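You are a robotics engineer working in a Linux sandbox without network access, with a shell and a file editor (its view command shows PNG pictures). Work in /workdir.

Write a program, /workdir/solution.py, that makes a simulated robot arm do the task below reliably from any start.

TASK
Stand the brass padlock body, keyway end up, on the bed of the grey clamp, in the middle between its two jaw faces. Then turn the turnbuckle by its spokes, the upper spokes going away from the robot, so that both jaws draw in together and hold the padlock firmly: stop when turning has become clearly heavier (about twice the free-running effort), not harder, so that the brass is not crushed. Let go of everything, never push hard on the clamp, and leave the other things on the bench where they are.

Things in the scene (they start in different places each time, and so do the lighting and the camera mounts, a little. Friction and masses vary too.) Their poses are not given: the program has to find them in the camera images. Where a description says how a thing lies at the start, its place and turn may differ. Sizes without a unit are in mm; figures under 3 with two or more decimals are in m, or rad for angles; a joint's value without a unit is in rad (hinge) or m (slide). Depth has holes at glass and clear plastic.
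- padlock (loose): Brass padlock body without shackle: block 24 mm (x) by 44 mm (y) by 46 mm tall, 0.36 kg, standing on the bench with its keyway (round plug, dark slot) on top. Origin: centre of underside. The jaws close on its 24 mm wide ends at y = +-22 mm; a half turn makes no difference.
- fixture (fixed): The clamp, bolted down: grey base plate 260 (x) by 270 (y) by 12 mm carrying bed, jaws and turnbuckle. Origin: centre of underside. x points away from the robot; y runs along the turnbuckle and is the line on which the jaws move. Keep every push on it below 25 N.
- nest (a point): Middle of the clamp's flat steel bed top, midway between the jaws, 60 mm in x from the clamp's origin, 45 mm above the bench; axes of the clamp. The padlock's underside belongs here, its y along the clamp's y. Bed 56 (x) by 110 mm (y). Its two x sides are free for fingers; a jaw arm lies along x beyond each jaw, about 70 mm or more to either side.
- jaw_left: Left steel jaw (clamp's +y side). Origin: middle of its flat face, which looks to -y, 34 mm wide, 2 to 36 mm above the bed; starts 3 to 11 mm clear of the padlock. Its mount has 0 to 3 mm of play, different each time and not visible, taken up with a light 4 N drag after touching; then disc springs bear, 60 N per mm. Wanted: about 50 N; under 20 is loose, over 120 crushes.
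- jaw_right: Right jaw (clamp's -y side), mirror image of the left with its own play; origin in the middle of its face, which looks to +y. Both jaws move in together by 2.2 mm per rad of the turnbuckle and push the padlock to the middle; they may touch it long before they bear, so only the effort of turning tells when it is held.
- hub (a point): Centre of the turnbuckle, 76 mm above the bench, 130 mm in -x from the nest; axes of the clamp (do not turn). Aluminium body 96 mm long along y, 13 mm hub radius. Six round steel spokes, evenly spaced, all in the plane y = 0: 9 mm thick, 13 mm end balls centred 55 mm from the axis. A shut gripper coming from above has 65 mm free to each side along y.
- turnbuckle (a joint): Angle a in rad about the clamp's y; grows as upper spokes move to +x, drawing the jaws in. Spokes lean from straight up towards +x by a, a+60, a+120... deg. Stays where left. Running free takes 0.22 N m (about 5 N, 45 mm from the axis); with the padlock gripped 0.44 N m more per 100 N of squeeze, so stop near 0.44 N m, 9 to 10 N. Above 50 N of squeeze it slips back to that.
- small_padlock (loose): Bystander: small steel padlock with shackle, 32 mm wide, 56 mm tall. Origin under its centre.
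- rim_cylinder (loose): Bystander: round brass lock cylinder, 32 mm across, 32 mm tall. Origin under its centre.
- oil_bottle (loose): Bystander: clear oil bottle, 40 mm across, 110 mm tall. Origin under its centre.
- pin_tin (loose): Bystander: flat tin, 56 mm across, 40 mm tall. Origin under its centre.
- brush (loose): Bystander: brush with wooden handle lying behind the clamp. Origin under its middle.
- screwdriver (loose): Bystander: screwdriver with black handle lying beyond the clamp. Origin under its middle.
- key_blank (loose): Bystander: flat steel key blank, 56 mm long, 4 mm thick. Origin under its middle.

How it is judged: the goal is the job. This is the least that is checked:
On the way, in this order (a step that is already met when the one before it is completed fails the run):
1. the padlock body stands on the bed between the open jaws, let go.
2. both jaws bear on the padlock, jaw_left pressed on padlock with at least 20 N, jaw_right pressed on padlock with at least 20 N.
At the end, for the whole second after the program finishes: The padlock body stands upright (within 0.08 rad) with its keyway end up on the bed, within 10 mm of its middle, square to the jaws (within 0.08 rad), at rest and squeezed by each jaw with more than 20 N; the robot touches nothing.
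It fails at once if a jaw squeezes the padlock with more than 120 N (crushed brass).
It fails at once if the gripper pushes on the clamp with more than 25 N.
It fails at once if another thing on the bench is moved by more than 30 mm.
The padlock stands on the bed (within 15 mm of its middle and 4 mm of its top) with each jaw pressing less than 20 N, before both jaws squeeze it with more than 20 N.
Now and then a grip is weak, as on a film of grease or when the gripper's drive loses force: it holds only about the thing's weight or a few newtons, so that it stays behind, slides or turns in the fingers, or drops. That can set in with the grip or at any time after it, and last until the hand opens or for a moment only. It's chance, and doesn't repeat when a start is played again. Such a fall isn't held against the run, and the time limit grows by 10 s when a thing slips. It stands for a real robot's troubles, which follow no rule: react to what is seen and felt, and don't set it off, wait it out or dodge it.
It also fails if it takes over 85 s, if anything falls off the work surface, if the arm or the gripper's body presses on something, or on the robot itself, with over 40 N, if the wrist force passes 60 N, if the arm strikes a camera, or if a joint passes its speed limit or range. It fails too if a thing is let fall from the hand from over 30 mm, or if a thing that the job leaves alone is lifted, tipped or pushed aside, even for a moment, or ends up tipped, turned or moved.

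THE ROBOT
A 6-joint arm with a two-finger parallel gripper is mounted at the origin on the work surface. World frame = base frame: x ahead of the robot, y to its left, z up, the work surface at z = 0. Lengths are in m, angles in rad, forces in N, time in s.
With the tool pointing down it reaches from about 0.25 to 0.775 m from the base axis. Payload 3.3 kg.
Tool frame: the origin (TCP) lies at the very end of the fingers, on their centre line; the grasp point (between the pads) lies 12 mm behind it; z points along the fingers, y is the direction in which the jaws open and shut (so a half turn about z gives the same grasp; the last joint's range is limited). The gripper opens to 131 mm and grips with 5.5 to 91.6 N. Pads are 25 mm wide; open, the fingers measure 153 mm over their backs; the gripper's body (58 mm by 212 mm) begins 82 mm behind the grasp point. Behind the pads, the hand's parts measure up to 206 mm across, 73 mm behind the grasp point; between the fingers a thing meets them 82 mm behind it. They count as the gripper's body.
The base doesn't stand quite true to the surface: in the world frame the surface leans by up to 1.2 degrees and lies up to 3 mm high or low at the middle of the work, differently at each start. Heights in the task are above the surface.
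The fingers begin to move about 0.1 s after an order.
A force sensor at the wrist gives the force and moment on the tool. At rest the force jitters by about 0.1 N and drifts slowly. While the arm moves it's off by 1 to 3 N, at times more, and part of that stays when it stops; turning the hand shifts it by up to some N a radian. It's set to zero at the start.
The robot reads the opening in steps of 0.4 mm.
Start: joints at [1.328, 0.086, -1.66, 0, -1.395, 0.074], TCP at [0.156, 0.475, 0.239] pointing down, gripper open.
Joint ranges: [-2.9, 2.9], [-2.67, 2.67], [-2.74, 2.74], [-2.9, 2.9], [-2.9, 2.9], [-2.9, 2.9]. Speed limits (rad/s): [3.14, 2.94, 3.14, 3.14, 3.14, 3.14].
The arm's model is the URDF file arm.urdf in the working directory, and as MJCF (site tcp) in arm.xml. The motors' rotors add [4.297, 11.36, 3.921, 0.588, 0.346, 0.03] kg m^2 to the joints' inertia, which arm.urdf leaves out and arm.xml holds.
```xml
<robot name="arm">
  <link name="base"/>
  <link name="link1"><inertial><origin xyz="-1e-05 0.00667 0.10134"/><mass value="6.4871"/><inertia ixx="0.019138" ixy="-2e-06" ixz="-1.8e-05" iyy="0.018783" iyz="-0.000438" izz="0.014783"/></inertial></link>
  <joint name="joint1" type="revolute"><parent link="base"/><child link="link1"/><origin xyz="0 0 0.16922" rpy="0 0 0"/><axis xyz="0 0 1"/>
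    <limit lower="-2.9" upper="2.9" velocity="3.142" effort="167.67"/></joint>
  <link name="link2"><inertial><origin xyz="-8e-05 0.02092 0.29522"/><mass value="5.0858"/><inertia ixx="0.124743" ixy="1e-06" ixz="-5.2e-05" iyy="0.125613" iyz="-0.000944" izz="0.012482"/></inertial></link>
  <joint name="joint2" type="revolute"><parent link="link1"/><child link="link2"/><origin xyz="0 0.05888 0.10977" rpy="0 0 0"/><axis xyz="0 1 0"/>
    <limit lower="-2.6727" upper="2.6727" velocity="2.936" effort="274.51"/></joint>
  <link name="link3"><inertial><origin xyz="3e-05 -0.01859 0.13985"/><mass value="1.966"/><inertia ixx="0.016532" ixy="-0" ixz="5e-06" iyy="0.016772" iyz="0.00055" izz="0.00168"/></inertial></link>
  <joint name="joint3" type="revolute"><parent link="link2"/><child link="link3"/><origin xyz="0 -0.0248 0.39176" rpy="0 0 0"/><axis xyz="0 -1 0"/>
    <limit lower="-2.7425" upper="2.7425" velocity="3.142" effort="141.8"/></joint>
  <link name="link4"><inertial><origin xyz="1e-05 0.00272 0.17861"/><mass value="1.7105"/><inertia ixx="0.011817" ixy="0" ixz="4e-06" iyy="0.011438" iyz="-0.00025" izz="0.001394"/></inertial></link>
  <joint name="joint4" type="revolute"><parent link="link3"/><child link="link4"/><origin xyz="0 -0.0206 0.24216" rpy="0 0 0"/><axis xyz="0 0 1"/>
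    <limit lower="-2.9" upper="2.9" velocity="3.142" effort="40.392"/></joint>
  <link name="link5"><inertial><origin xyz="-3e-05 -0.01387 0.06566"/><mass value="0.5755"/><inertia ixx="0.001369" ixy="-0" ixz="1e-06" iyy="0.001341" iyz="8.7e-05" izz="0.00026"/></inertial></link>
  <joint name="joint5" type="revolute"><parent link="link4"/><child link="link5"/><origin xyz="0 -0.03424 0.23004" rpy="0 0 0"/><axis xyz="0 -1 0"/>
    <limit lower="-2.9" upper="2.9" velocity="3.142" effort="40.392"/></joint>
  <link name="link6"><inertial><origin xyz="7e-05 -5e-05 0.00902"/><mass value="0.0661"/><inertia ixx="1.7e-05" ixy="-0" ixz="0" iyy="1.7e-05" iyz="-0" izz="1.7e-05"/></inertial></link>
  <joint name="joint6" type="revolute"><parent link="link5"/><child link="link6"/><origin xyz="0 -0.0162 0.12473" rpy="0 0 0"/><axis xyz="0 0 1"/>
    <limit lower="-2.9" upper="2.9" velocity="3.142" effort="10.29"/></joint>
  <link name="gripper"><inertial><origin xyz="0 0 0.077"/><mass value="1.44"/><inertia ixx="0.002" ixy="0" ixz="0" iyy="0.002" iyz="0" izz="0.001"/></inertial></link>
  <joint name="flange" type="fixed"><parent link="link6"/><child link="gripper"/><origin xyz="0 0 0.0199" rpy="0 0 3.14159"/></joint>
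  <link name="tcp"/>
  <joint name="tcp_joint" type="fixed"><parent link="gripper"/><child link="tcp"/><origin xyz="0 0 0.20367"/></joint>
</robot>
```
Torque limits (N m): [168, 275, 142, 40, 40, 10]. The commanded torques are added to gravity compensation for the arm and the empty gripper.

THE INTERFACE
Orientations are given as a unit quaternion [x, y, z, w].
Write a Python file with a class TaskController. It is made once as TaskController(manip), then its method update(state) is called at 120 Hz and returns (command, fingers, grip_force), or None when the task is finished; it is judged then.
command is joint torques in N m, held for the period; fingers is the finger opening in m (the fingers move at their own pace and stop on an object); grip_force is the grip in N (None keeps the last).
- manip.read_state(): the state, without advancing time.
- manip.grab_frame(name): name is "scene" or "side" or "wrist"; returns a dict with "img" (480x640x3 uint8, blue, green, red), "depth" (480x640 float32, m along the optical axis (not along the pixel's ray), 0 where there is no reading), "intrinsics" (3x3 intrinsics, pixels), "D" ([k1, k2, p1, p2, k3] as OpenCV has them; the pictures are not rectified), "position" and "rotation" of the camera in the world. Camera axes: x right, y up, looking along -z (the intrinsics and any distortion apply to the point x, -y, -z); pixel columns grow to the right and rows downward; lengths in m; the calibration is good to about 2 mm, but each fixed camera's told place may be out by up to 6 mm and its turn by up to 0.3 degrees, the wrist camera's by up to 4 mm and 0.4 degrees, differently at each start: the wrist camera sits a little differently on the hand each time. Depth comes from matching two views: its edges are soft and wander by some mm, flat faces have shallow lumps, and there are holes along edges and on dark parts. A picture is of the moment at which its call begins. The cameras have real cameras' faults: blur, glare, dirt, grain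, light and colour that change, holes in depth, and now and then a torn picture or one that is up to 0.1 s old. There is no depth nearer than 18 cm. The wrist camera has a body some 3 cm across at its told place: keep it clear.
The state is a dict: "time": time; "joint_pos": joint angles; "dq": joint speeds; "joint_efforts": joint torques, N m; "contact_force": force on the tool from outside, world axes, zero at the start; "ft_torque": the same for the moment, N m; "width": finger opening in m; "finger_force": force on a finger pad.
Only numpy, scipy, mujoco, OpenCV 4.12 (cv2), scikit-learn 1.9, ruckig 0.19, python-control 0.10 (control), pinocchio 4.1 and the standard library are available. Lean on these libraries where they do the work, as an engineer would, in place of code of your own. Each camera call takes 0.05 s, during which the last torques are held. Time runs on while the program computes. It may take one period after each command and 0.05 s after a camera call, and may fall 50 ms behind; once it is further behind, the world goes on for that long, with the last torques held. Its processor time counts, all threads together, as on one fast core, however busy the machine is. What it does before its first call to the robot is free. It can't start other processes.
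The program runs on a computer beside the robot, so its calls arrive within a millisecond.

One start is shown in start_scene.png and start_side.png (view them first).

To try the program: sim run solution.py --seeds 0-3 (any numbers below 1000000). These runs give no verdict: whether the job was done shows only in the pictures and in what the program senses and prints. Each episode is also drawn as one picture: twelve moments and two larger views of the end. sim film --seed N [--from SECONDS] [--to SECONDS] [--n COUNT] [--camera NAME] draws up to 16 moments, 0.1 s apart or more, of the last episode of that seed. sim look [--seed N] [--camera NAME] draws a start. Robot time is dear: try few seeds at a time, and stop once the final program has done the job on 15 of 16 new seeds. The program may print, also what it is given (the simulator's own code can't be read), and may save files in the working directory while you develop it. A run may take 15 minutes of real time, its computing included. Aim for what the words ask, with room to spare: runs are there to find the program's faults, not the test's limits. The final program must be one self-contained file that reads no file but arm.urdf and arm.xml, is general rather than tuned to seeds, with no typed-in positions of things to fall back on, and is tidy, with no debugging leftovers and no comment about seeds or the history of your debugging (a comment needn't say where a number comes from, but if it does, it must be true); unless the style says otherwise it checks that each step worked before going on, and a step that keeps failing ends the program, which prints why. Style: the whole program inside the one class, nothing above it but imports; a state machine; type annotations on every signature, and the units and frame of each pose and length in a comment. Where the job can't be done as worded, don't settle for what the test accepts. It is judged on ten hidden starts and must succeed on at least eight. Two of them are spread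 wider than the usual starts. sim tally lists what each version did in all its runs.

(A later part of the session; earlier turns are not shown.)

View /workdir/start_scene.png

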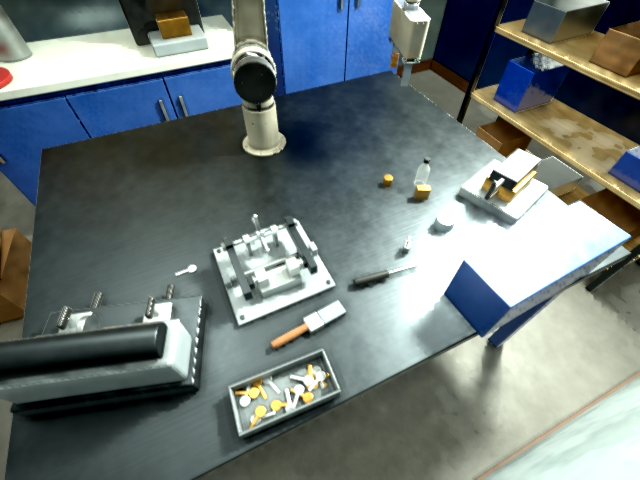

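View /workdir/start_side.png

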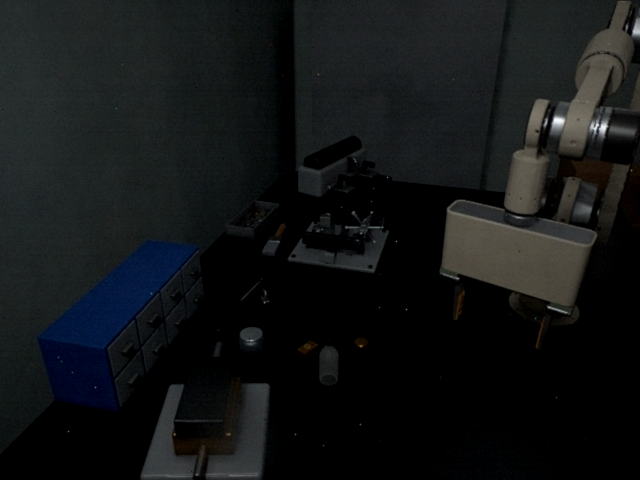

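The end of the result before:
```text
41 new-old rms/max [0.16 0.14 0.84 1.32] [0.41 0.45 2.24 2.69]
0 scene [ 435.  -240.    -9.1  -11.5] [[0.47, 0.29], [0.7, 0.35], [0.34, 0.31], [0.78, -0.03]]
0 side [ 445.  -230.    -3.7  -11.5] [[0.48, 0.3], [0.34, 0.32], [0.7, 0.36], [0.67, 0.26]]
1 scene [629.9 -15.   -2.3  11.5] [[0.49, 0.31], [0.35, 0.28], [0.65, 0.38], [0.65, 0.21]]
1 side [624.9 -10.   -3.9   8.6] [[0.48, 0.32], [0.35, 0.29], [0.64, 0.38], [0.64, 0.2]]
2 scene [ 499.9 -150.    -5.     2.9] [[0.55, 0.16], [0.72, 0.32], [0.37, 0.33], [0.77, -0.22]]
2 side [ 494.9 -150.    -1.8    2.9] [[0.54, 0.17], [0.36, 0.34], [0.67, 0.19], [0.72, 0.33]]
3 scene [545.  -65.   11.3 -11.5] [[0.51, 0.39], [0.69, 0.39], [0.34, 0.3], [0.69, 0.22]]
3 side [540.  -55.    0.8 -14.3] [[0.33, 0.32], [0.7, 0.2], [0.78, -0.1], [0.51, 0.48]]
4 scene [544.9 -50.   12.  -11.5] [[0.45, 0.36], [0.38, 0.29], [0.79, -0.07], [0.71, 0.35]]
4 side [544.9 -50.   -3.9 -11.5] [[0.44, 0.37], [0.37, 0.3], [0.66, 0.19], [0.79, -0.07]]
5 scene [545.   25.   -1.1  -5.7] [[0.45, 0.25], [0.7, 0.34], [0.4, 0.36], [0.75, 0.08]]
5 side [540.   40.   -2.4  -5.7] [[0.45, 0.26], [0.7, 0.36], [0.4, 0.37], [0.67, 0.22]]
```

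```bash
cd /workdir; sed -n 1,560p solution.py
```

```bash
cd /workdir; sed -n 561,830p solution.py; awk 'length>115{print FILENAME": "FNR": "length}' solution.py; wc -l solution.py
```

```text
import gc
from collections import Counter, deque
from collections.abc import Callable, Generator, Iterator
from itertools import cycle, islice, product
from types import SimpleNamespace
from typing import Any

import cv2
import mujoco
import numpy as np
import ruckig
from scipy import ndimage, optimize
from scipy.interpolate import CubicSpline
from scipy.spatial.transform import Rotation
from scipy.special import expit
from sklearn.linear_model import RANSACRegressor


class TaskController:
    """Stands the padlock in the clamp and tightens the turnbuckle by feel.

    A state machine: each state is a generator that yields once per control
    period and returns the name of the next state.

        survey -> measure_clamp -> find_padlock -> pick -> carry -> set_down
               -> check_seat -> turn (once per spoke) -> check_hold -> done

    A lost or badly placed padlock leads back to find_padlock, a fallen one
    through stand_up, and one that will not go between the jaws through
    put_back. A state entered too often ends the program.

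    Units are m, rad, N and s. A pose is a 4x4 matrix. Frames:
      world  the robot's base frame.
      bench  on the bench top below the world's origin, z along its normal.
      clamp  the clamp's own: x away from the robot, y along the turnbuckle.
      hand   at the TCP, x towards the wrist camera, y along the fingers'
             travel, z from the fingertips back to the wrist.
    """

    Step = Generator[None, None, str]  # a state; returns the next state's name
    Motion = Generator[None, None, bool]  # returns whether it ran to its end
    Action = Generator[None, None, None]
    Sight = Generator[None, None, SimpleNamespace | None]
    Regrip = tuple[np.ndarray, float, np.ndarray]  # grasp pose, width (m), set-down pose; world frame

    DT = 1 / 120  # s
    ENTRY_LIMITS = {"survey": 3, "measure_clamp": 3, "find_padlock": 8, "pick": 5,
                    "stand_up": 4, "carry": 5, "set_down": 8, "put_back": 3, "check_seat": 7,
                    "turn": 12, "check_hold": 3}

    # Arm, per joint.
    BANDWIDTH = np.array([28.0, 28.0, 28.0, 35.0, 35.0, 42.0])  # rad/s
    DRY_FRICTION = np.array([6.4, 11.8, 5.9, 1.6, 1.7, 0.31])  # N m
    VISCOUS_FRICTION = np.array([5.0, 7.5, 3.0, 0.7, 0.7, 0.24])  # N m s/rad
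    JOINT_SPEED = 2.3  # rad/s
    JOINT_REACH = np.array([2.8, 2.55, 2.62, 2.8, 2.8, 2.8])  # rad, either way
    TOOL_FROM_HAND = np.diag([1.0, -1.0, -1.0])

    # Hand; lengths in m, hand frame.
    FULL_OPENING = 0.131
    FINGER_THICKNESS, TIP_THICKNESS = 0.011, 0.009
    SENSOR_HEIGHT = 0.204
    GRIP = 60.0  # N
    BUMP = 9.0  # N, force that stops a free move
    IMAGE_ROWS = 305  # the gripper hides the wrist picture below this row

    # Heights of the TCP in m, bench frame. The two viewing heights put the
    # camera equally far from the jaw tops and from the padlock's top.
    CLAMP_VIEW_HEIGHT = 0.19
    PADLOCK_VIEW_HEIGHT = 0.155
    TRAVEL_HEIGHT = 0.165

    # Height maps of the bench; m, bench frame.
    MAP_CORNER, MAP_SIZE = np.array([0.1, -0.65]), np.array([0.85, 1.35])
    MAP_CELL = 0.003

    # Padlock, m.
    THICKNESS, LENGTH, TALLNESS = 0.024, 0.044, 0.046
    WEIGHT = 3.5  # N
    KEYWAY_CONTRAST = 0.12  # see _keyway_contrast
    KEYWAY_ROUGHNESS = 0.032  # see _side_roughness

    # Clamp; lengths in m, clamp frame.
    PLATE_TOP, BED_TOP, JAW_TOP = 0.012, 0.045, 0.081
    NEST_X = 0.060
    HUB = np.array([-0.070, 0.0, 0.076])
    SPOKE_LENGTH, SPOKE_RADIUS, BALL_RADIUS = 0.055, 0.0045, 0.0065
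    SPOKE_STEP = np.pi / 3  # rad
    JAW_TRAVEL = 0.0022  # m per rad of the turnbuckle
    # Parts that move with a jaw, as rows of x from, x to, y from, y to, with y
    # counted outwards from the jaw's face: the jaw, its spring mount, its arm.
    JAW_PARTS = np.array([[0.043, 0.077, 0.000, 0.026],
                          [0.047, 0.073, 0.020, 0.055],
                          [-0.085, 0.095, 0.048, 0.068]])

    # Turning.
    PUSH_RADIUS = 0.044  # m from the hub's axis to the fingertip
    STROKE_END = np.radians(30)  # rad, lean of the spoke at the end of a stroke
    STROKE_SPEED = 0.55  # rad/s
    STANDOFF = 0.14  # rad behind the spoke at the start of a stroke
    GIVE_RATE, GIVE_LIMIT = 0.002, 0.003  # m/s per N along the spoke, and m at most
    FREE_TORQUE = 0.27  # N m, running free at the stroke's speed
    SQUEEZE_TORQUE = 0.21  # N m more for the wanted 50 N, less what braking adds
    PUSH_LIMIT = 15.0  # N

    def __init__(self, manip: Any) -> None:
        self.manip = manip
        self.model = mujoco.MjModel.from_xml_path("arm.xml")
        self.model.opt.gravity[:] = 0  # the robot compensates gravity itself
        self.model.opt.disableflags |= mujoco.mjtDisableBit.mjDSBL_CONSTRAINT
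        self.data = mujoco.MjData(self.model)
        self.rays: dict[str, np.ndarray] = {}  # per camera and pixel, optical frame
        self.fixed_cameras = cycle(("scene", "side"))
        gc.freeze()  # keeps garbage collection short enough for a control period

        self.sensed = manip.read_state()
        self.wrenches = deque([np.zeros(6)], maxlen=24)  # N and N m, world frame
        self.tare = np.zeros(6)  # N and N m, world frame
        self.pad_forces = deque([0.0], maxlen=12)  # N
        self.joints = np.array(self.sensed["joint_pos"])  # rad, reference
        self.last_joints = self.joints.copy()  # rad
        self.joint_speeds = np.zeros(6)  # rad/s, reference
        self.integral = np.zeros(6)  # rad/s^2
        self.resting = False  # for a picture or a long computation
        self.braked = False  # whether the latest move was cut short
        self.opening = self.FULL_OPENING  # m

        self.bench = np.eye(4)  # pose, world frame
        self.clamp = np.eye(4)  # pose, world frame
        self.camera_place = np.zeros(3)  # m, hand frame, as told
        self.camera_error = np.zeros(3)  # m, hand frame, told less true place
        self.jaw_face = 0.029  # m, y of the open left jaw's face, clamp frame
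        self.spoke = 0.0  # rad, lean of the next spoke to push
        self.turned = 0.0  # rad
        self.free_torques: list[float] = []  # N m
        self.torques: deque[float] = deque(maxlen=9)  # N m
        self.peak_torque = 0.0  # N m, in the latest stroke
        self.leads: list[np.ndarray] = []  # m, world frame: where to look
        self.obstacles = np.zeros((self.MAP_SIZE / self.MAP_CELL).astype(int), np.float32)  # m, height map
        self.home: np.ndarray | None = None  # pose of the padlock's top as first found, world frame
        self.padlock: SimpleNamespace | None = None  # see _find_block
        self.maybe_fallen = False
        self.grasp_height = 0.0  # m from the padlock's underside to the TCP
        self.grasp_width = 0.0  # m
        self.aim = 0.0  # m, correction to the set-down place, clamp frame's y

        self.entries: Counter[str] = Counter()
        self.trouble = ""
        self.state = self._enter("survey")

    # ------------------------------------------------------------ state machine

    def update(self, state: dict[str, Any]) -> tuple[np.ndarray, float, float] | None:
        """Advances the state machine by one period."""
        self.sensed = state
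        self.wrenches.append(np.append(state["contact_force"], state["ft_torque"]))
        self.pad_forces.append(state["finger_force"])
        while self.state is not None:
            try:
                next(self.state)
                return self._joint_torques(), self.opening, self.GRIP
            except StopIteration as ended:
                self.state = self._enter(ended.value)
        return None

    def _enter(self, name: str) -> Step | None:
        """Starts the named state; None ends the program."""
        if name == "done":
            return None
        self.entries[name] += 1
        if name == "give_up" or self.entries[name] > self.ENTRY_LIMITS[name]:
            print(f"Giving up: {self.trouble or 'too many tries at ' + name}.")
            return None
        return getattr(self, f"_state_{name}")()

    def _report(self, text: str) -> None:
        print(f"{self.sensed['time']:5.1f} s: {text}")

    def _failed(self, why: str, next_state: str) -> str:
        """Notes why a step failed and passes on the state that deals with it."""
        self.trouble = why
        self._report(why)
        return next_state

    def _state_survey(self) -> Step:
        """Finds the bench, the clamp and likely padlocks with a fixed camera."""
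        view = yield from self._look(next(self.fixed_cameras))
        if view is None:
            return self._failed("the fixed camera does not show the bench", "survey")
        self.bench = view.bench
        clamp = self._match_clamp(view)
        if clamp is None:
            return self._failed("the fixed camera does not show the clamp", "survey")
        self.clamp = clamp
        self.leads = self._padlock_leads(view)
        wrist = self.manip.grab_frame("wrist")
        self.camera_place = self._local(self._hand(), np.array(wrist["position"]))
        return "measure_clamp"

    def _state_measure_clamp(self) -> Step:
        """Measures the clamp twice, with the hand half a turn apart.

        The mean is free of the wrist camera's mounting error, and half the
        difference is that error.
        """
        self.camera_error = np.zeros(3)
        fits = []
        for side in (-1, 1):
            yield from self._travel(self._clamp_viewpoint(side))
            view = yield from self._look("wrist")
            fit = None if view is None else self._fit_clamp(view)
            if fit is None:
                return self._failed("the wrist camera does not show the clamp", "measure_clamp")
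            fits.append(fit)
            self.clamp = fit.pose
        below_camera = np.array([0.025, 0.0, self.JAW_TOP])  # m, clamp frame
        first, second = (self._world(fit.pose, below_camera) for fit in fits)
        error = self._hand()[:3, :3].T @ (second - first) / 2  # m, hand frame
        if np.linalg.norm(error) > 0.010:
            return self._failed("the two views of the clamp disagree", "measure_clamp")
        self.camera_error = error * [1, 1, 0]
        turns = Rotation.from_matrix([fit.pose[:3, :3] for fit in fits])
        self.clamp = np.eye(4)
        self.clamp[:3, :3] = turns.mean().as_matrix()
        self.clamp[:3, 3] = (first + second) / 2 - self.clamp[:3, :3] @ below_camera
        self.bench = self._plane_pose(self.clamp[:3, 3], self.clamp[:3, 2])
        self.jaw_face = float(np.mean([fit.jaw_face for fit in fits]))
        self._report(f"clamp found, jaws {2000 * self.jaw_face:.1f} mm apart")
        return "find_padlock"

    def _state_find_padlock(self) -> Step:
        """Follows the leads until the padlock is measured from straight above."""
        self.opening = self.FULL_OPENING
        if not self.leads:
            view = yield from self._look(next(self.fixed_cameras))
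            self.leads = [] if view is None else self._padlock_leads(view)
            if self.maybe_fallen:
                self.leads.insert(1, self._nest_top())
        if not self.leads:
            return self._failed("the padlock is not to be seen", "find_padlock")
        place = self._local(self.bench, self.leads.pop(0))  # m, bench frame
        yaw = self._yaw(self.bench, self._hand())  # rad, bench frame
        for _ in range(3):
            height = self.PADLOCK_VIEW_HEIGHT + max(0.0, place[2] - self.TALLNESS)
            above = self._pose(self.bench, place[0], place[1], height, yaw)
            yield from self._travel(self._viewpoint(self._nearer_way(above)))
            view = yield from self._look("wrist")
            block = None if view is None else self._find_block(view)
            if block is None:
                break
            place = self._local(self.bench, block.pose[:3, 3])
            yaw = self._yaw(self.bench, block.pose)
            if block.off_axis < 0.013:
                self.padlock, self.leads = block, []
                self.home = block.pose if self.home is None else self.home
                self._map_obstacles(view, block)
                if self._is_seated(block, 0.005, 0.12):
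                    return "check_seat"
                return "pick" if self._is_upright(block) else "stand_up"
        return self._failed("the padlock is not where it was looked for", "find_padlock")

    def _state_pick(self) -> Step:
        """Grips the padlock by its broad faces and lifts it."""
        top = self.padlock.pose  # middle of its top, x along its length; world frame
        for depth, margin in product((0.022, 0.015), (0.022, 0.011)):  # m below the top, m of spare opening
            grasp = self._nearer_way(self._pose(top, 0, 0, -depth, 0))
            if self._is_clear(grasp, self.THICKNESS + margin):
                break
        else:
            return self._failed("there is no room to grip the padlock", "stand_up")
        self.grasp_height, self.aim = self.TALLNESS - depth, 0.0
        if not (yield from self._take(grasp, self.THICKNESS, margin)):
            return (yield from self._lose_padlock("the padlock did not come up with the hand"))
        return "carry"

    def _state_carry(self) -> Step:
        """Carries the padlock to above the nest."""
        above = self._nearer_way(self._pose(self.clamp, self.NEST_X, 0, self.TRAVEL_HEIGHT, np.pi / 2))
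        arrived = yield from self._move([above], 0.25, 0.7, self._carry_upset)
        if self._dropped():
            return (yield from self._lose_padlock("the padlock slipped out on the way"))
        return "set_down" if arrived else self._failed("the way to the nest is blocked", "put_back")

    def _state_set_down(self) -> Step:
        """Lowers the padlock between the jaws until the bed takes its weight."""
        yaw = self._yaw(self.clamp, self._hand())  # rad, clamp frame
        seat = self._pose(self.clamp, self.NEST_X, self.aim, self.BED_TOP + self.grasp_height, yaw)
        jaws = self.JAW_TOP - self.BED_TOP  # m above the seat
        height = yield from self._lower(seat, jaws)
        if self._dropped():
            return (yield from self._lose_padlock("the padlock slipped out above the bed"))
        if height is None:
            return self._failed("the bed was not felt under the padlock", "put_back")
        if height > jaws - 0.012:
            yield from self._wait(0.15)
            aim = self.aim - np.copysign(0.0025, self._contact_side())  # m, clamp frame's y
            if abs(aim) > 0.006 or abs(aim) < abs(self.aim):
                return self._failed("the padlock does not go between the jaws", "put_back")
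            aside = self._raised(self._hand(), 0.007)
            aside[:3, 3] += (aim - self.aim) * self.clamp[:3, 1]
            self.aim = aim
            yield from self._move([self._raised(self._hand(), 0.004), aside], 0.03, 0.5)
            return self._failed("the padlock met a jaw", "set_down")
        yield from self._release()
        self.maybe_fallen = abs(height) > 0.004
        return "check_seat"

    def _state_put_back(self) -> Step:
        """Stands the padlock where it came from, to grip it afresh."""
        yield from self._rise(self.TRAVEL_HEIGHT)
        seat = self._nearer_way(self._pose(self.home, 0, 0, self.grasp_height - self.TALLNESS, 0))
        return (yield from self._put_on_bench(seat))

    def _state_check_seat(self) -> Step:
        """Checks that the padlock stands between the jaws and finds the spokes."""
        view = yield from self._view_clamp()
        block = None if view is None else self._find_block(view)
        if block is None or not self._is_seated(block, 0.006, 0.15):
            self.maybe_fallen = True
            self.leads = [self._nest_top() if block is None else block.pose[:3, 3]]
            return self._failed("the padlock does not stand between the jaws", "find_padlock")
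        spoke = self._fit_spokes(view)
        if spoke is None:
            return self._failed("the spokes are not to be seen", "check_seat")
        self.spoke = spoke - self.SPOKE_STEP if spoke > self.STROKE_END - 0.15 else spoke
        self.trouble = ""
        return "turn"

    def _state_turn(self) -> Step:
        """Pushes one spoke over the top with the back of the shut fingers."""
        self.opening = 0.0
        yaw = self._yaw(self.clamp, self._hand())  # rad, clamp frame
        first = self.spoke - self.STANDOFF  # rad
        start = self._push_pose(first, yaw)
        clear = self.HUB[2] + self.SPOKE_LENGTH + self.BALL_RADIUS + 0.010  # m, bench frame
        arrived = yield from self._move([self._at_height(start, clear)], 0.25, 1.5, self._bumped)
        yield from self._fingers_settled()
        if not (arrived and (yield from self._move([start], 0.055, 0.8, self._touched))):
            return self._failed("the fingers came down on a spoke", "check_seat")
        yield from self._zero_force(0.2)

        yield from self._stroke(first, yaw)
        lean, torque = self._spoke_lean(), self.peak_torque
        self.turned += max(0.0, lean - self.spoke)
        self.spoke = lean - self.SPOKE_STEP
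        back = self._hand()
        back[:3, 3] -= 0.007 * self.clamp[:3, 0]
        yield from self._move([back], 0.08, 1.0)
        heavy = torque > self._free_torque() + self.SQUEEZE_TORQUE
        if heavy:  # what the sensor still reads off the spoke was never effort
            yield from self._wait(0.25)
            torque -= self._effort(lean, 15)
        yield from self._rise(clear)

        if heavy and torque < self._free_torque() + 0.75 * self.SQUEEZE_TORQUE:
            return self._failed("the force sensor drifted during the stroke", "check_seat")
        if heavy:
            self._report(f"turned {self.turned:.2f} rad; the effort rose from "
                         f"{self._free_torque():.2f} to {torque:.2f} N m")
            return "check_hold"
        if torque < self.FREE_TORQUE / 2 or lean < self.STROKE_END - 0.1:
            return self._failed("the spoke did not turn as it should", "check_seat")
        if self.jaw_face - self.JAW_TRAVEL * self.turned < self.LENGTH / 2 - 0.007:
            return self._failed("turning never became heavier", "give_up")
        return "turn"

    def _state_check_hold(self) -> Step:
        """Checks that the jaws have come up to the padlock and that it stands true."""
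        view = yield from self._view_clamp()
        block = None if view is None else self._find_block(view)
        if block is None or not self._is_seated(block, 0.009, 0.07):
            return self._failed("the padlock does not stand true in the jaws", "check_hold")
        if self.jaw_face - self.JAW_TRAVEL * self.turned > self.LENGTH / 2 + 0.001:
            return self._failed("turning was heavy before the jaws had closed", "check_seat")
        self._report("the padlock is held")
        return "done"

    def _state_stand_up(self) -> Step:
        """Rolls a fallen padlock a quarter turn towards upright, or first moves it to where there is room."""
        block = self.padlock
        headings = [] if self._is_upright(block) else (yield from self._find_keyway(block))
        if headings is None:
            self.leads = [block.pose[:3, 3]]
            return self._failed("the fallen padlock's keyway is not to be seen", "find_padlock")
        self.resting = True
        yield
        regrip = self._quickest(self._rolls(block, headings)) or self._quickest(self._shifts(block, headings))
        yield
        self.resting = False
        if regrip is None:
            return self._failed("the padlock lies where the hand cannot get at it", "give_up")
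        grasp, width, seat = regrip
        if not (yield from self._take(grasp, width, 0.016)):
            return (yield from self._lose_padlock("the fallen padlock did not come up with the hand"))
        return (yield from self._put_on_bench(seat))

    # ------------------------------------------------------- handling the padlock

    def _take(self, grasp: np.ndarray, width: float, margin: float) -> Motion:
        """Grips at a hand pose (world frame) and lifts; True if the padlock is then in the hand.

        Width is the padlock's between the fingers and margin the spare opening, in m.
        """
        self.opening, self.grasp_width = width + margin, width
        above = self._at_height(grasp, self.TRAVEL_HEIGHT)
        if not (yield from self._travel(above)):
            return False
        yield from self._fingers_settled()
        yield from self._zero_force(0.05)
        for goal, speed, stop in ((self._raised(grasp, 0.035), 0.25, self._bumped), (grasp, 0.05, self._touched)):
            if not (yield from self._move([goal], speed, 0.8, stop)):
                return False
        self.opening = 0.0
        yield from self._fingers_settled()
        if abs(self.sensed["width"] - width) > 0.004:
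            return False
        yield from self._move([above], 0.2, 0.6, self._dropped)
        return not self._dropped()

    def _lower(self, seat: np.ndarray, expected: float) -> Generator[None, None, float | None]:
        """Lowers the padlock towards a hand pose (world frame) until it touches down.

        It creeps from the expected height (m above that pose) of the first thing it
        might meet, and goes gently before that in case it has slid in the fingers.
        Returns how far above the pose (m) it touched down, None if it did not.
        """
        def height() -> float:
            """The hand's height (m) above the seat."""
            return float((self._hand()[:3, 3] - seat[:3, 3]) @ self.bench[:3, 2])

        if height() > expected + 0.025:
            yield from self._move([self._raised(seat, expected + 0.025)], 0.2, 0.7, self._carry_upset)
        yield from self._zero_force(0.15)
        for goal, speed in ((expected + 0.005, 0.020), (-0.009, 0.012)):  # m above the seat, m/s
            while height() > goal + 0.001:
                if (yield from self._move([self._raised(seat, goal)], speed, 0.3, self._landed)):
                    break
                yield from self._wait(0.12)
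                if self._landed() or not self.braked:
                    return height() if self.braked else None
        return None

    def _put_on_bench(self, seat: np.ndarray) -> Step:
        """Takes the padlock to a hand pose (world frame), lets go and starts the search there."""
        arrived = yield from self._move([self._at_height(seat, self.TRAVEL_HEIGHT)], 0.25, 0.7, self._carry_upset)
        height = (yield from self._lower(seat, 0.0)) if arrived else None
        if height is None and not self._dropped():
            return self._failed("the padlock cannot be put down", "give_up")
        return (yield from self._lose_padlock("the padlock is out of the hand, to be gripped afresh"))

    def _release(self) -> Action:
        """Lets go and raises the hand clear."""
        self.opening = self.grasp_width + 0.018
        yield from self._fingers_settled()
        yield from self._rise(self.PADLOCK_VIEW_HEIGHT)

    def _lose_padlock(self, why: str) -> Step:
        """Opens the hand, withdraws and starts the search below it."""
        self.leads = [self._at_height(self._hand(), self.TALLNESS)[:3, 3]]
        self.maybe_fallen = True
        self.fixed_cameras = cycle(("scene", "side"))
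        yield from self._release()
        return self._failed(why, "find_padlock")

    def _find_keyway(self, block: SimpleNamespace) -> Generator[None, None, list[float] | None]:
        """Headings (rad, in the block's pose) of the sides worth rolling to the top, seen from aslant.

        That is the side with the keyway, or either end of a block that is upside down.
        """
        to_base = self._local(block.pose, np.zeros(3))  # m, block's frame
        slant = -np.copysign(np.pi / 4, to_base[0] * to_base[1]) if block.flat else 0.0  # rad
        sides = (-np.pi / 4, np.pi / 4) if block.flat else (0.0,)  # rad from the line of sight
        height = self.PADLOCK_VIEW_HEIGHT - self._local(self.bench, block.pose[:3, 3])[2]  # m above its top
        for way in (slant, slant + np.pi):
            for reach in (0.22, 0.16, 0.12):  # m to the side of the block
                over = self._pose(block.pose, reach * np.cos(way), reach * np.sin(way), height, way + np.pi / 2)
                viewpoint = self._viewpoint(self._nearer_way(over))
                if 0.28 < np.hypot(*viewpoint[:2, 3]) < 0.72:
                    break
            arrived = yield from self._travel(viewpoint)
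            view = (yield from self._look("wrist")) if arrived else None
            if view is None:
                return None
            roughness, heading = max((self._side_roughness(view, block, way + side), way + side) for side in sides)
            if roughness > self.KEYWAY_ROUGHNESS:
                return [heading]
        return None if block.flat else [0.0, np.pi]

    def _leaning_grasps(self, block: SimpleNamespace, headings: list[float]) -> list[tuple[np.ndarray, float]]:
        """Hand poses (world frame) and their pitches that lean 45 degrees towards headings (rad, block's pose)."""
        middles = [self._pose(block.pose, 0, 0, -block.tallness / 2, heading) for heading in headings]
        return [(self._pose(middle, -0.006, 0, 0.003, yaw, pitch), pitch)
                for middle in middles for yaw, pitch in ((0, np.pi / 4), (np.pi, -np.pi / 4))]

    def _seats(self, block: SimpleNamespace, grasp: np.ndarray, width: float, height: float,
               pitch: float) -> Iterator[np.ndarray]:
        """Clear hand poses (world frame) to put the block down from a grasp (world frame), the nearest first.

        Width is what is gripped (m); height (m) and pitch (rad) are the hand's, bench frame.
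        """
        if not self._is_clear(grasp, width + 0.016):
            return
        here, home = (self._local(self.bench, pose[:3, 3])[:2] for pose in (block.pose, self.home))
        shifts = sorted(product((0, -0.05, 0.05), repeat=2), key=np.linalg.norm)  # m
        places = filter(self._is_bare, [here, *(home + shifts)])  # m, bench frame
        for place, turn in product(places, np.radians([0, 45, -45, 90, -90, 135, -135, 180])):
            seat = self._pose(self.bench, *place, height, self._yaw(self.bench, grasp) + turn, pitch)
            if self._is_clear(seat, width + 0.024):
                yield seat

    def _rolls(self, block: SimpleNamespace, headings: list[float]) -> Iterator[Regrip]:
        """Regrips that bring the side at one of the headings (rad, block's pose) to the top.

        The hand grips leaning towards that side and lets go leaning the other way.
        """
        width = self.LENGTH if block.flat else self.THICKNESS  # m
        for grasp, pitch in self._leaning_grasps(block, headings):
            for seat in islice(self._seats(block, grasp, width, self.TALLNESS / 2 - 0.006, -pitch), 8):
                yield grasp, width, seat

    def _shifts(self, block: SimpleNamespace, headings: list[float]) -> Iterator[Regrip]:
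        """Regrips from above that move the block as it lies to where it can be rolled or picked."""
        depth = 0.014  # m from its top down to the TCP
        leaning = self._leaning_grasps(block, headings)
        for yaw, width in ((0, block.size[1]), (np.pi / 2, block.size[0])):
            grasp = self._nearer_way(self._pose(block.pose, 0, 0, -depth, yaw))
            for seat in self._seats(block, grasp, width, block.tallness - depth, 0.0):
                next_grasps = (seat @ np.linalg.inv(grasp) @ hand for hand, _ in leaning)
                if not leaning or any(0.38 < np.hypot(*self._pose(hand, 0, 0, 0.35, 0)[:2, 3]) < 0.72  # the wrist
                                      and self._is_clear(hand, block.size[1] + 0.03) for hand in next_grasps):
                    yield grasp, width, seat

    def _quickest(self, regrips: Iterator[Regrip]) -> Regrip | None:
        """Of the first regrips, the one within reach that needs the least joint travel."""
        least, best = np.inf, None
        for grasp, width, seat in islice(regrips, 24):
            over_grasp, over_seat = (self._at_height(pose, self.TRAVEL_HEIGHT) for pose in (grasp, seat))
            path = self._plan([over_grasp, grasp, over_grasp, over_seat, seat], self.joints)
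            travel = np.inf if path is None else np.abs(np.diff(path(path.x), axis=0)).max(axis=1).sum()  # rad
            if travel < least:
                least, best = travel, (grasp, width, seat)
        return best

    def _nest_top(self) -> np.ndarray:
        """Where the seated padlock's top belongs (m, world frame)."""
        return self._world(self.clamp, np.array([self.NEST_X, 0, self.BED_TOP + self.TALLNESS]))

    def _is_upright(self, block: SimpleNamespace) -> bool:
        return not block.flat and (block.keyway_up or not self.maybe_fallen)

    def _is_seated(self, block: SimpleNamespace, shift: float, turn: float) -> bool:
        """Whether the block stands upright on the nest within a shift (m) and a turn (rad)."""
        top = self._local(self.clamp, block.pose[:3, 3])  # m, clamp frame
        skew = self._yaw(self.clamp, block.pose) % np.pi - np.pi / 2  # rad
        return bool(self._is_upright(block) and np.hypot(top[0] - self.NEST_X, top[1]) < shift
                    and abs(skew) < turn and abs(top[2] - self.BED_TOP - self.TALLNESS) < 0.005)

    def _map_obstacles(self, view: SimpleNamespace, block: SimpleNamespace) -> None:
        """Renews the map of obstacles with what a view shows, less the block."""
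        height = np.where(view.valid, view.points[..., 2], 0).astype(np.float32)
```

```text
        solid = view.valid & (cv2.morphologyEx(height, cv2.MORPH_GRADIENT, np.ones((3, 3))) < 0.012)
        points = view.points[solid]  # m, the view's bench frame
        local = self._local(block.pose, self._world(view.bench, points))
        points[np.all(np.abs(local[:, :2]) < block.size / 2 + 0.004, axis=1), 2] = 0
        seen = self._height_map(points, self.MAP_CELL)
        # Of a clear bottle only the cap has depth, so tall things are widened lower down.
        bodies = 0.09 * cv2.dilate((seen > 0.1).astype(np.float32), np.ones((9, 9)))
        self.obstacles = np.maximum(np.where(seen < 0, self.obstacles, seen), bodies)

    def _misses_obstacles(self, frame: np.ndarray, boxes: list[tuple[float, float, float, float]]) -> bool:
        """Whether boxes on the z axis of a pose (world frame) lie above the obstacles.

        A box is its half sizes in x and y and its lowest and highest z, in m.
        """
        points = np.hstack([np.mgrid[-dx:dx:complex(0, dx // 0.003 + 2), -dy:dy:complex(0, dy // 0.003 + 2),
                                     low:high:4j].reshape(3, -1) for dx, dy, low, high in boxes]).T
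        points = self._world(np.linalg.inv(self.bench) @ frame, points)
        cells = ((points[:, :2] - self.MAP_CORNER) / self.MAP_CELL).T
        below = ndimage.map_coordinates(self.obstacles, cells, order=0)
        return not np.any((below > 0.009) & (below > points[:, 2]))

    def _is_bare(self, place: np.ndarray) -> bool:
        """Whether the bench is bare around x, y (m, bench frame)."""
        return self._misses_obstacles(self._pose(self.bench, *place, 0, 0), [(0.045, 0.045, 0.0, 0.001)])

    def _is_clear(self, hand: np.ndarray, opening: float) -> bool:
        """Whether the hand at a pose (world frame) and opening (m) misses the obstacles, with a margin."""
        backs = opening / 2 + self.FINGER_THICKNESS  # m
        fingers = (0.017, backs + 0.005, -0.004, 0.080)
        carriages = (0.025, backs + 0.032, 0.080, 0.090)
        body = (0.036, 0.113, 0.089, 0.170)
        camera = (0.025, 0.025, -0.025, 0.025)
        return (self._misses_obstacles(hand, [fingers, carriages, body])
                and self._misses_obstacles(self._pose(hand, *self.camera_place, 0), [camera]))

    # -------------------------------------------------------------------- turning

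    def _fingertip(self, lean: float) -> tuple[float, float, float]:
        """How the finger's back lies on a spoke of a given lean (rad).

        Returns the back's x, the tip's z and the contact's z, in m from the hub
        along the clamp's axes. The ball rolls on the finger's back until, some
        20 degrees past upright, the tip takes over on the shaft.
        """
        sin, cos = np.sin(lean), np.cos(lean)
        tip_z = self.PUSH_RADIUS - self.SPOKE_LENGTH * (1 - cos) + self.BALL_RADIUS * lean
        ball_x = self.SPOKE_LENGTH * sin - self.BALL_RADIUS
        shaft_x = (tip_z * sin - self.SPOKE_RADIUS) / cos
        contact_z = np.interp(lean, np.radians([16, 26]), [self.SPOKE_LENGTH * cos, tip_z + 0.0045])
        return min(ball_x, shaft_x), tip_z, contact_z

    def _push_pose(self, lean: float, yaw: float) -> np.ndarray:
        """Hand pose (world frame) that touches a spoke from behind; lean and yaw in rad, clamp frame."""
        x, z, _ = self._fingertip(lean)
        return self._pose(self.clamp, self.HUB[0] + x - self.TIP_THICKNESS, 0, self.HUB[2] + z, yaw)

    def _stroke(self, first: float, yaw: float) -> Action:
        """Follows a spoke from a first lean until the stroke ends or turning is heavy; rad, clamp frame.

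        The fingertip clings to the spoke and would wedge on it, so it gives way
        up or down to any force along the spoke.
        """
        self.torques.clear()
        self.peak_torque, give = 0.0, 0.0  # N m, m
        for travel in self._timing((self.STROKE_END - first) * self.SPOKE_LENGTH,
                                   self.STROKE_SPEED * self.SPOKE_LENGTH, 0.4, self._turning_heavy):
            lean = first + travel / self.SPOKE_LENGTH
            outwards = self._force(3) @ self.clamp[:3, :3] @ [np.sin(lean), 0, np.cos(lean)]  # N
            give = np.clip(give + self.GIVE_RATE * outwards * self.DT, -self.GIVE_LIMIT, self.GIVE_LIMIT)
            goal = self._raised(self._push_pose(lean, yaw), give)
            joints = self._solve_joints(self._coordinates(goal), self.joints)
            if joints is None:
                return
            self.joints = joints
            yield

    def _spoke_lean(self) -> float:
        """Lean (rad) of the spoke that the finger is pushing."""
        tip = self._local(self.clamp, self._hand(self.sensed["joint_pos"])[:3, 3]) - self.HUB
        x, z = tip[0] + self.TIP_THICKNESS, tip[2]  # m from the hub
        on_ball = np.arcsin(np.clip((x + self.BALL_RADIUS) / self.SPOKE_LENGTH, -1, 1))
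        on_shaft = np.arctan2(x, z) + np.arcsin(self.SPOKE_RADIUS / np.hypot(x, z))
        return float(max(on_ball, on_shaft))

    def _free_torque(self) -> float:
        """The free-running effort (N m): as felt, once enough of it has been."""
        if len(self.free_torques) < 60:
            return self.FREE_TORQUE
        return float(np.median(self.free_torques))

    def _effort(self, lean: float, periods: int) -> float:
        """Torque (N m) about the hub of the force felt over the last periods on a spoke of a lean (rad)."""
        push = -self._force(periods) @ self.clamp[:3, :3]  # N on the spoke, clamp frame
        x, _, z = self._fingertip(lean)
        return float(push[0] * z - push[2] * x)

    def _turning_heavy(self) -> bool:
        """Follows the effort of turning; True when it is time to stop."""
        self.torques.append(self._effort(self._spoke_lean(), 1))
        torque = float(np.median(self.torques))
        self.peak_torque = max(self.peak_torque, torque)
        if min(self.torques) > self.FREE_TORQUE / 2 and len(self.free_torques) < 200:
            self.free_torques.append(torque)
        return bool(torque > self._free_torque() + self.SQUEEZE_TORQUE
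                    or np.linalg.norm(self._force(3)) > self.PUSH_LIMIT)

    # ---------------------------------------------------------------------- touch

    def _wrench(self, periods: int) -> np.ndarray:
        """Force and moment on the tool (N, N m, world frame) less the tare, as a mean over the last periods."""
        return np.mean(list(self.wrenches)[-periods:], axis=0) - self.tare

    def _force(self, periods: int) -> np.ndarray:
        """The force (N, world frame) of _wrench."""
        return self._wrench(periods)[:3]

    def _contact_side(self) -> float:
        """Positive if the held padlock rests on the left jaw, negative if on the right."""
        force, moment = self._wrench(15).reshape(2, 3) @ self.clamp[:3, :3]  # clamp frame
        return float(moment[0] - (self.SENSOR_HEIGHT + self.grasp_height) * force[1])

    def _zero_force(self, duration: float) -> Action:
        """Stands still for a duration (s) and tares the force with its later part."""
        yield from self._wait(duration)
        self.tare = self.tare + self._wrench(round(0.7 * duration / self.DT))

    def _bumped(self) -> bool:
        return bool(np.linalg.norm(self._force(3)) > self.BUMP)

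    def _touched(self) -> bool:
        return bool(self._force(2)[2] > 4.5) or self._bumped()

    def _dropped(self) -> bool:
        return self.sensed["width"] < self.grasp_width - 0.005 or max(self.pad_forces) < 0.05

    def _carry_upset(self) -> bool:
        return self._dropped() or bool(np.linalg.norm(self._force(3)) > self.BUMP + self.WEIGHT)

    def _landed(self) -> bool:
        return self._dropped() or bool(self._force(2)[2] > 2.2) or self._bumped()

    # --------------------------------------------------------------------- seeing

    def _viewpoint(self, hand: np.ndarray) -> np.ndarray:
        """Shifts a hand pose (world frame) to bring the camera over where the TCP was."""
        x, y, _ = self.camera_error - self.camera_place
        return self._pose(hand, x, y, 0, 0)

    def _clamp_viewpoint(self, side: int) -> np.ndarray:
        """Hand pose (world frame) to see the clamp, the camera on the hand's +y or -y side."""
        return self._viewpoint(self._pose(self.clamp, 0.025, 0, self.CLAMP_VIEW_HEIGHT, side * np.pi / 2))

    def _view_clamp(self) -> Sight:
        """Looks down on the clamp without turning the hand round."""
        self.opening = self.FULL_OPENING
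        side = 1 if self._yaw(self.clamp, self._hand()) > 0 else -1
        yield from self._travel(self._clamp_viewpoint(side))
        yield from self._fingers_settled()
        return (yield from self._look("wrist"))

    def _look(self, camera: str) -> Sight:
        """Merges three pictures taken at rest into a view; None if it shows no bench.

        The view has its own estimate of the bench pose (world frame), and in that
        bench frame the camera's pose and, per pixel, a point in m.
        """
        yield from self._wait(0.15)
        self.resting = True
        yield
        frames = [self.manip.grab_frame(camera) for _ in range(3)]
        view = self._merge(camera, frames)
        yield
        self.resting = False
        return view

    def _merge(self, camera: str, frames: list[dict[str, Any]]) -> SimpleNamespace | None:
        """Makes a view (see _look) of three frames of one camera."""
        frame = frames[-1]
        rows = self.IMAGE_ROWS if camera == "wrist" else frame["depth"].shape[0]
        if camera not in self.rays:
            v, u = np.mgrid[:rows, :frame["depth"].shape[1]].astype(np.float32)
            plane = cv2.undistortPoints(np.dstack([u, v]).reshape(-1, 1, 2), frame["intrinsics"], frame["D"])
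            self.rays[camera] = np.dstack([plane.reshape(rows, -1, 2), np.ones_like(u)])
        a, b, c = (np.where(f["depth"][:rows] > 0, f["depth"][:rows], np.inf) for f in frames)
        depth = np.maximum(np.minimum(a, b), np.minimum(np.maximum(a, b), c))  # median
        valid = np.isfinite(depth)
        points = self.rays[camera] * np.where(valid, depth, 0)[..., None]  # m, optical frame

        pose = np.eye(4)  # of the optical frame (x right, y down, z ahead) in the world
        pose[:3, :3] = Rotation.from_quat(frame["rotation"]).as_matrix() @ np.diag([1, -1, -1])
        pose[:3, 3] = frame["position"]
        if camera == "wrist":
            pose[:3, 3] -= self._hand()[:3, :3] @ self.camera_error
        bench = self._fit_bench(self._world(pose, points[::6, ::6][valid[::6, ::6]]))
        if bench is None:
            return None
        pose = np.linalg.inv(bench) @ pose
        image = sum(f["img"][:rows].astype(np.float32) for f in frames) / len(frames)
        return SimpleNamespace(bench=bench, camera=pose, valid=valid, image=image,
                               points=cv2.transform(points, pose[:3]),
                               intrinsics=frame["intrinsics"], distortion=frame["D"])

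    def _fit_bench(self, points: np.ndarray) -> np.ndarray | None:
        """Bench pose (world frame) from points (m, world frame)."""
        points = points[(np.abs(points[:, 2]) < 0.035) & (np.hypot(points[:, 0], points[:, 1]) < 0.95)]
        if len(points) < 300:
            return None
        fit = RANSACRegressor(residual_threshold=0.003, max_trials=25, random_state=0)
        fit.fit(points[:, :2], points[:, 2])
        normal = np.append(-fit.estimator_.coef_, 1.0)
        if np.linalg.norm(normal[:2]) > 0.06:
            return None
        return self._plane_pose(np.array([0, 0, fit.estimator_.intercept_]), normal)

    def _clamp_heights(self, x: np.ndarray, y: np.ndarray) -> np.ndarray:
        """Rough height of the clamp at points x, y; all in m, clamp frame."""
        y = np.abs(y)
        heights = self.PLATE_TOP * ((np.abs(x) < 0.130) & (y < 0.135))
        heights[(np.abs(x - self.NEST_X) < 0.028) & (y < 0.055)] = self.BED_TOP
        heights[(np.abs(x - self.HUB[0]) < 0.012) & (y < 0.1)] = self.JAW_TOP
        heights[(np.abs(x - self.HUB[0]) < 0.060) & (y < 0.006)] = self.JAW_TOP
        heights[self._outside_jaws(x, y, self.jaw_face) < 0] = self.JAW_TOP
        return heights

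    def _outside_jaws(self, x: np.ndarray, y: np.ndarray, jaw_face: float) -> np.ndarray:
        """Signed distance of points x, y from the jaws' outline; all in m, clamp frame."""
        out = np.abs(y) - jaw_face
        return np.min([np.maximum(np.maximum(x0 - x, x - x1), np.maximum(y0 - out, out - y1))
                       for x0, x1, y0, y1 in self.JAW_PARTS], axis=0)

    def _height_map(self, points: np.ndarray, cell: float) -> np.ndarray:
        """Heights of points in cells indexed by x and y, -1 where there are none; m, bench frame."""
        cells = np.rint((points[:, :2] - self.MAP_CORNER) / cell).astype(int)
        heights = np.full((self.MAP_SIZE / cell).astype(int), -1, np.float32)
        keep = np.all((cells >= 0) & (cells < heights.shape), axis=1) & (points[:, 2] < 0.145)
        np.maximum.at(heights, tuple(cells[keep].T), np.maximum(points[keep, 2], 0))
        return heights

    def _match_clamp(self, view: SimpleNamespace) -> np.ndarray | None:
        """Rough clamp pose (world frame) by matching its relief to the view's."""
        cell, half = 0.005, 31  # m, cells
        heights = self._height_map(view.points[view.valid], cell)
        heights = cv2.GaussianBlur(np.clip(heights, 0, self.JAW_TOP), (0, 0), 1)
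        x, y = np.mgrid[-half:half + 1, -half:half + 1] * cell
        best, pose = 0.5, None
        for yaw in np.arange(-1.0, 1.01, 0.05):
            cos, sin = np.cos(yaw), np.sin(yaw)
            relief = self._clamp_heights(cos * x + sin * y, cos * y - sin * x).astype(np.float32)
            scores = cv2.matchTemplate(heights, cv2.GaussianBlur(relief, (0, 0), 1), cv2.TM_CCOEFF_NORMED)
            _, score, _, (column, row) = cv2.minMaxLoc(scores)
            if score > best:
                best = score
                place = self.MAP_CORNER + (np.array([row, column]) + half) * cell  # m, bench frame
                pose = self._pose(view.bench, *place, 0, yaw)
        return pose

    def _on_level(self, view: SimpleNamespace, points: np.ndarray, level: float) -> np.ndarray:
        """x, y where the lines of sight to points cross a height; all in m, the view's bench frame."""
        eye = view.camera[:3, 3]
        return eye[:2] + (points[:, :2] - eye[:2]) * ((eye[2] - level) / (eye[2] - points[:, 2]))[:, None]

    def _fit_clamp(self, view: SimpleNamespace) -> SimpleNamespace | None:
        """Clamp pose (world frame) and jaw face (m) from the outline of the jaws and their arms."""
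        points = view.points[view.valid & (view.points[..., 2] < self.JAW_TOP + 0.007)]
        places = self._on_level(view, points, self.JAW_TOP)
        on_top = points[:, 2] > self.JAW_TOP - 0.012

        def locate(guess: np.ndarray, xy: np.ndarray) -> tuple[np.ndarray, np.ndarray]:
            """Places (m, bench frame) in the clamp frame of a guess: x, y, yaw, jaw face, swell."""
            cos, sin = np.cos(guess[2]), np.sin(guess[2])
1169 solution.py
```

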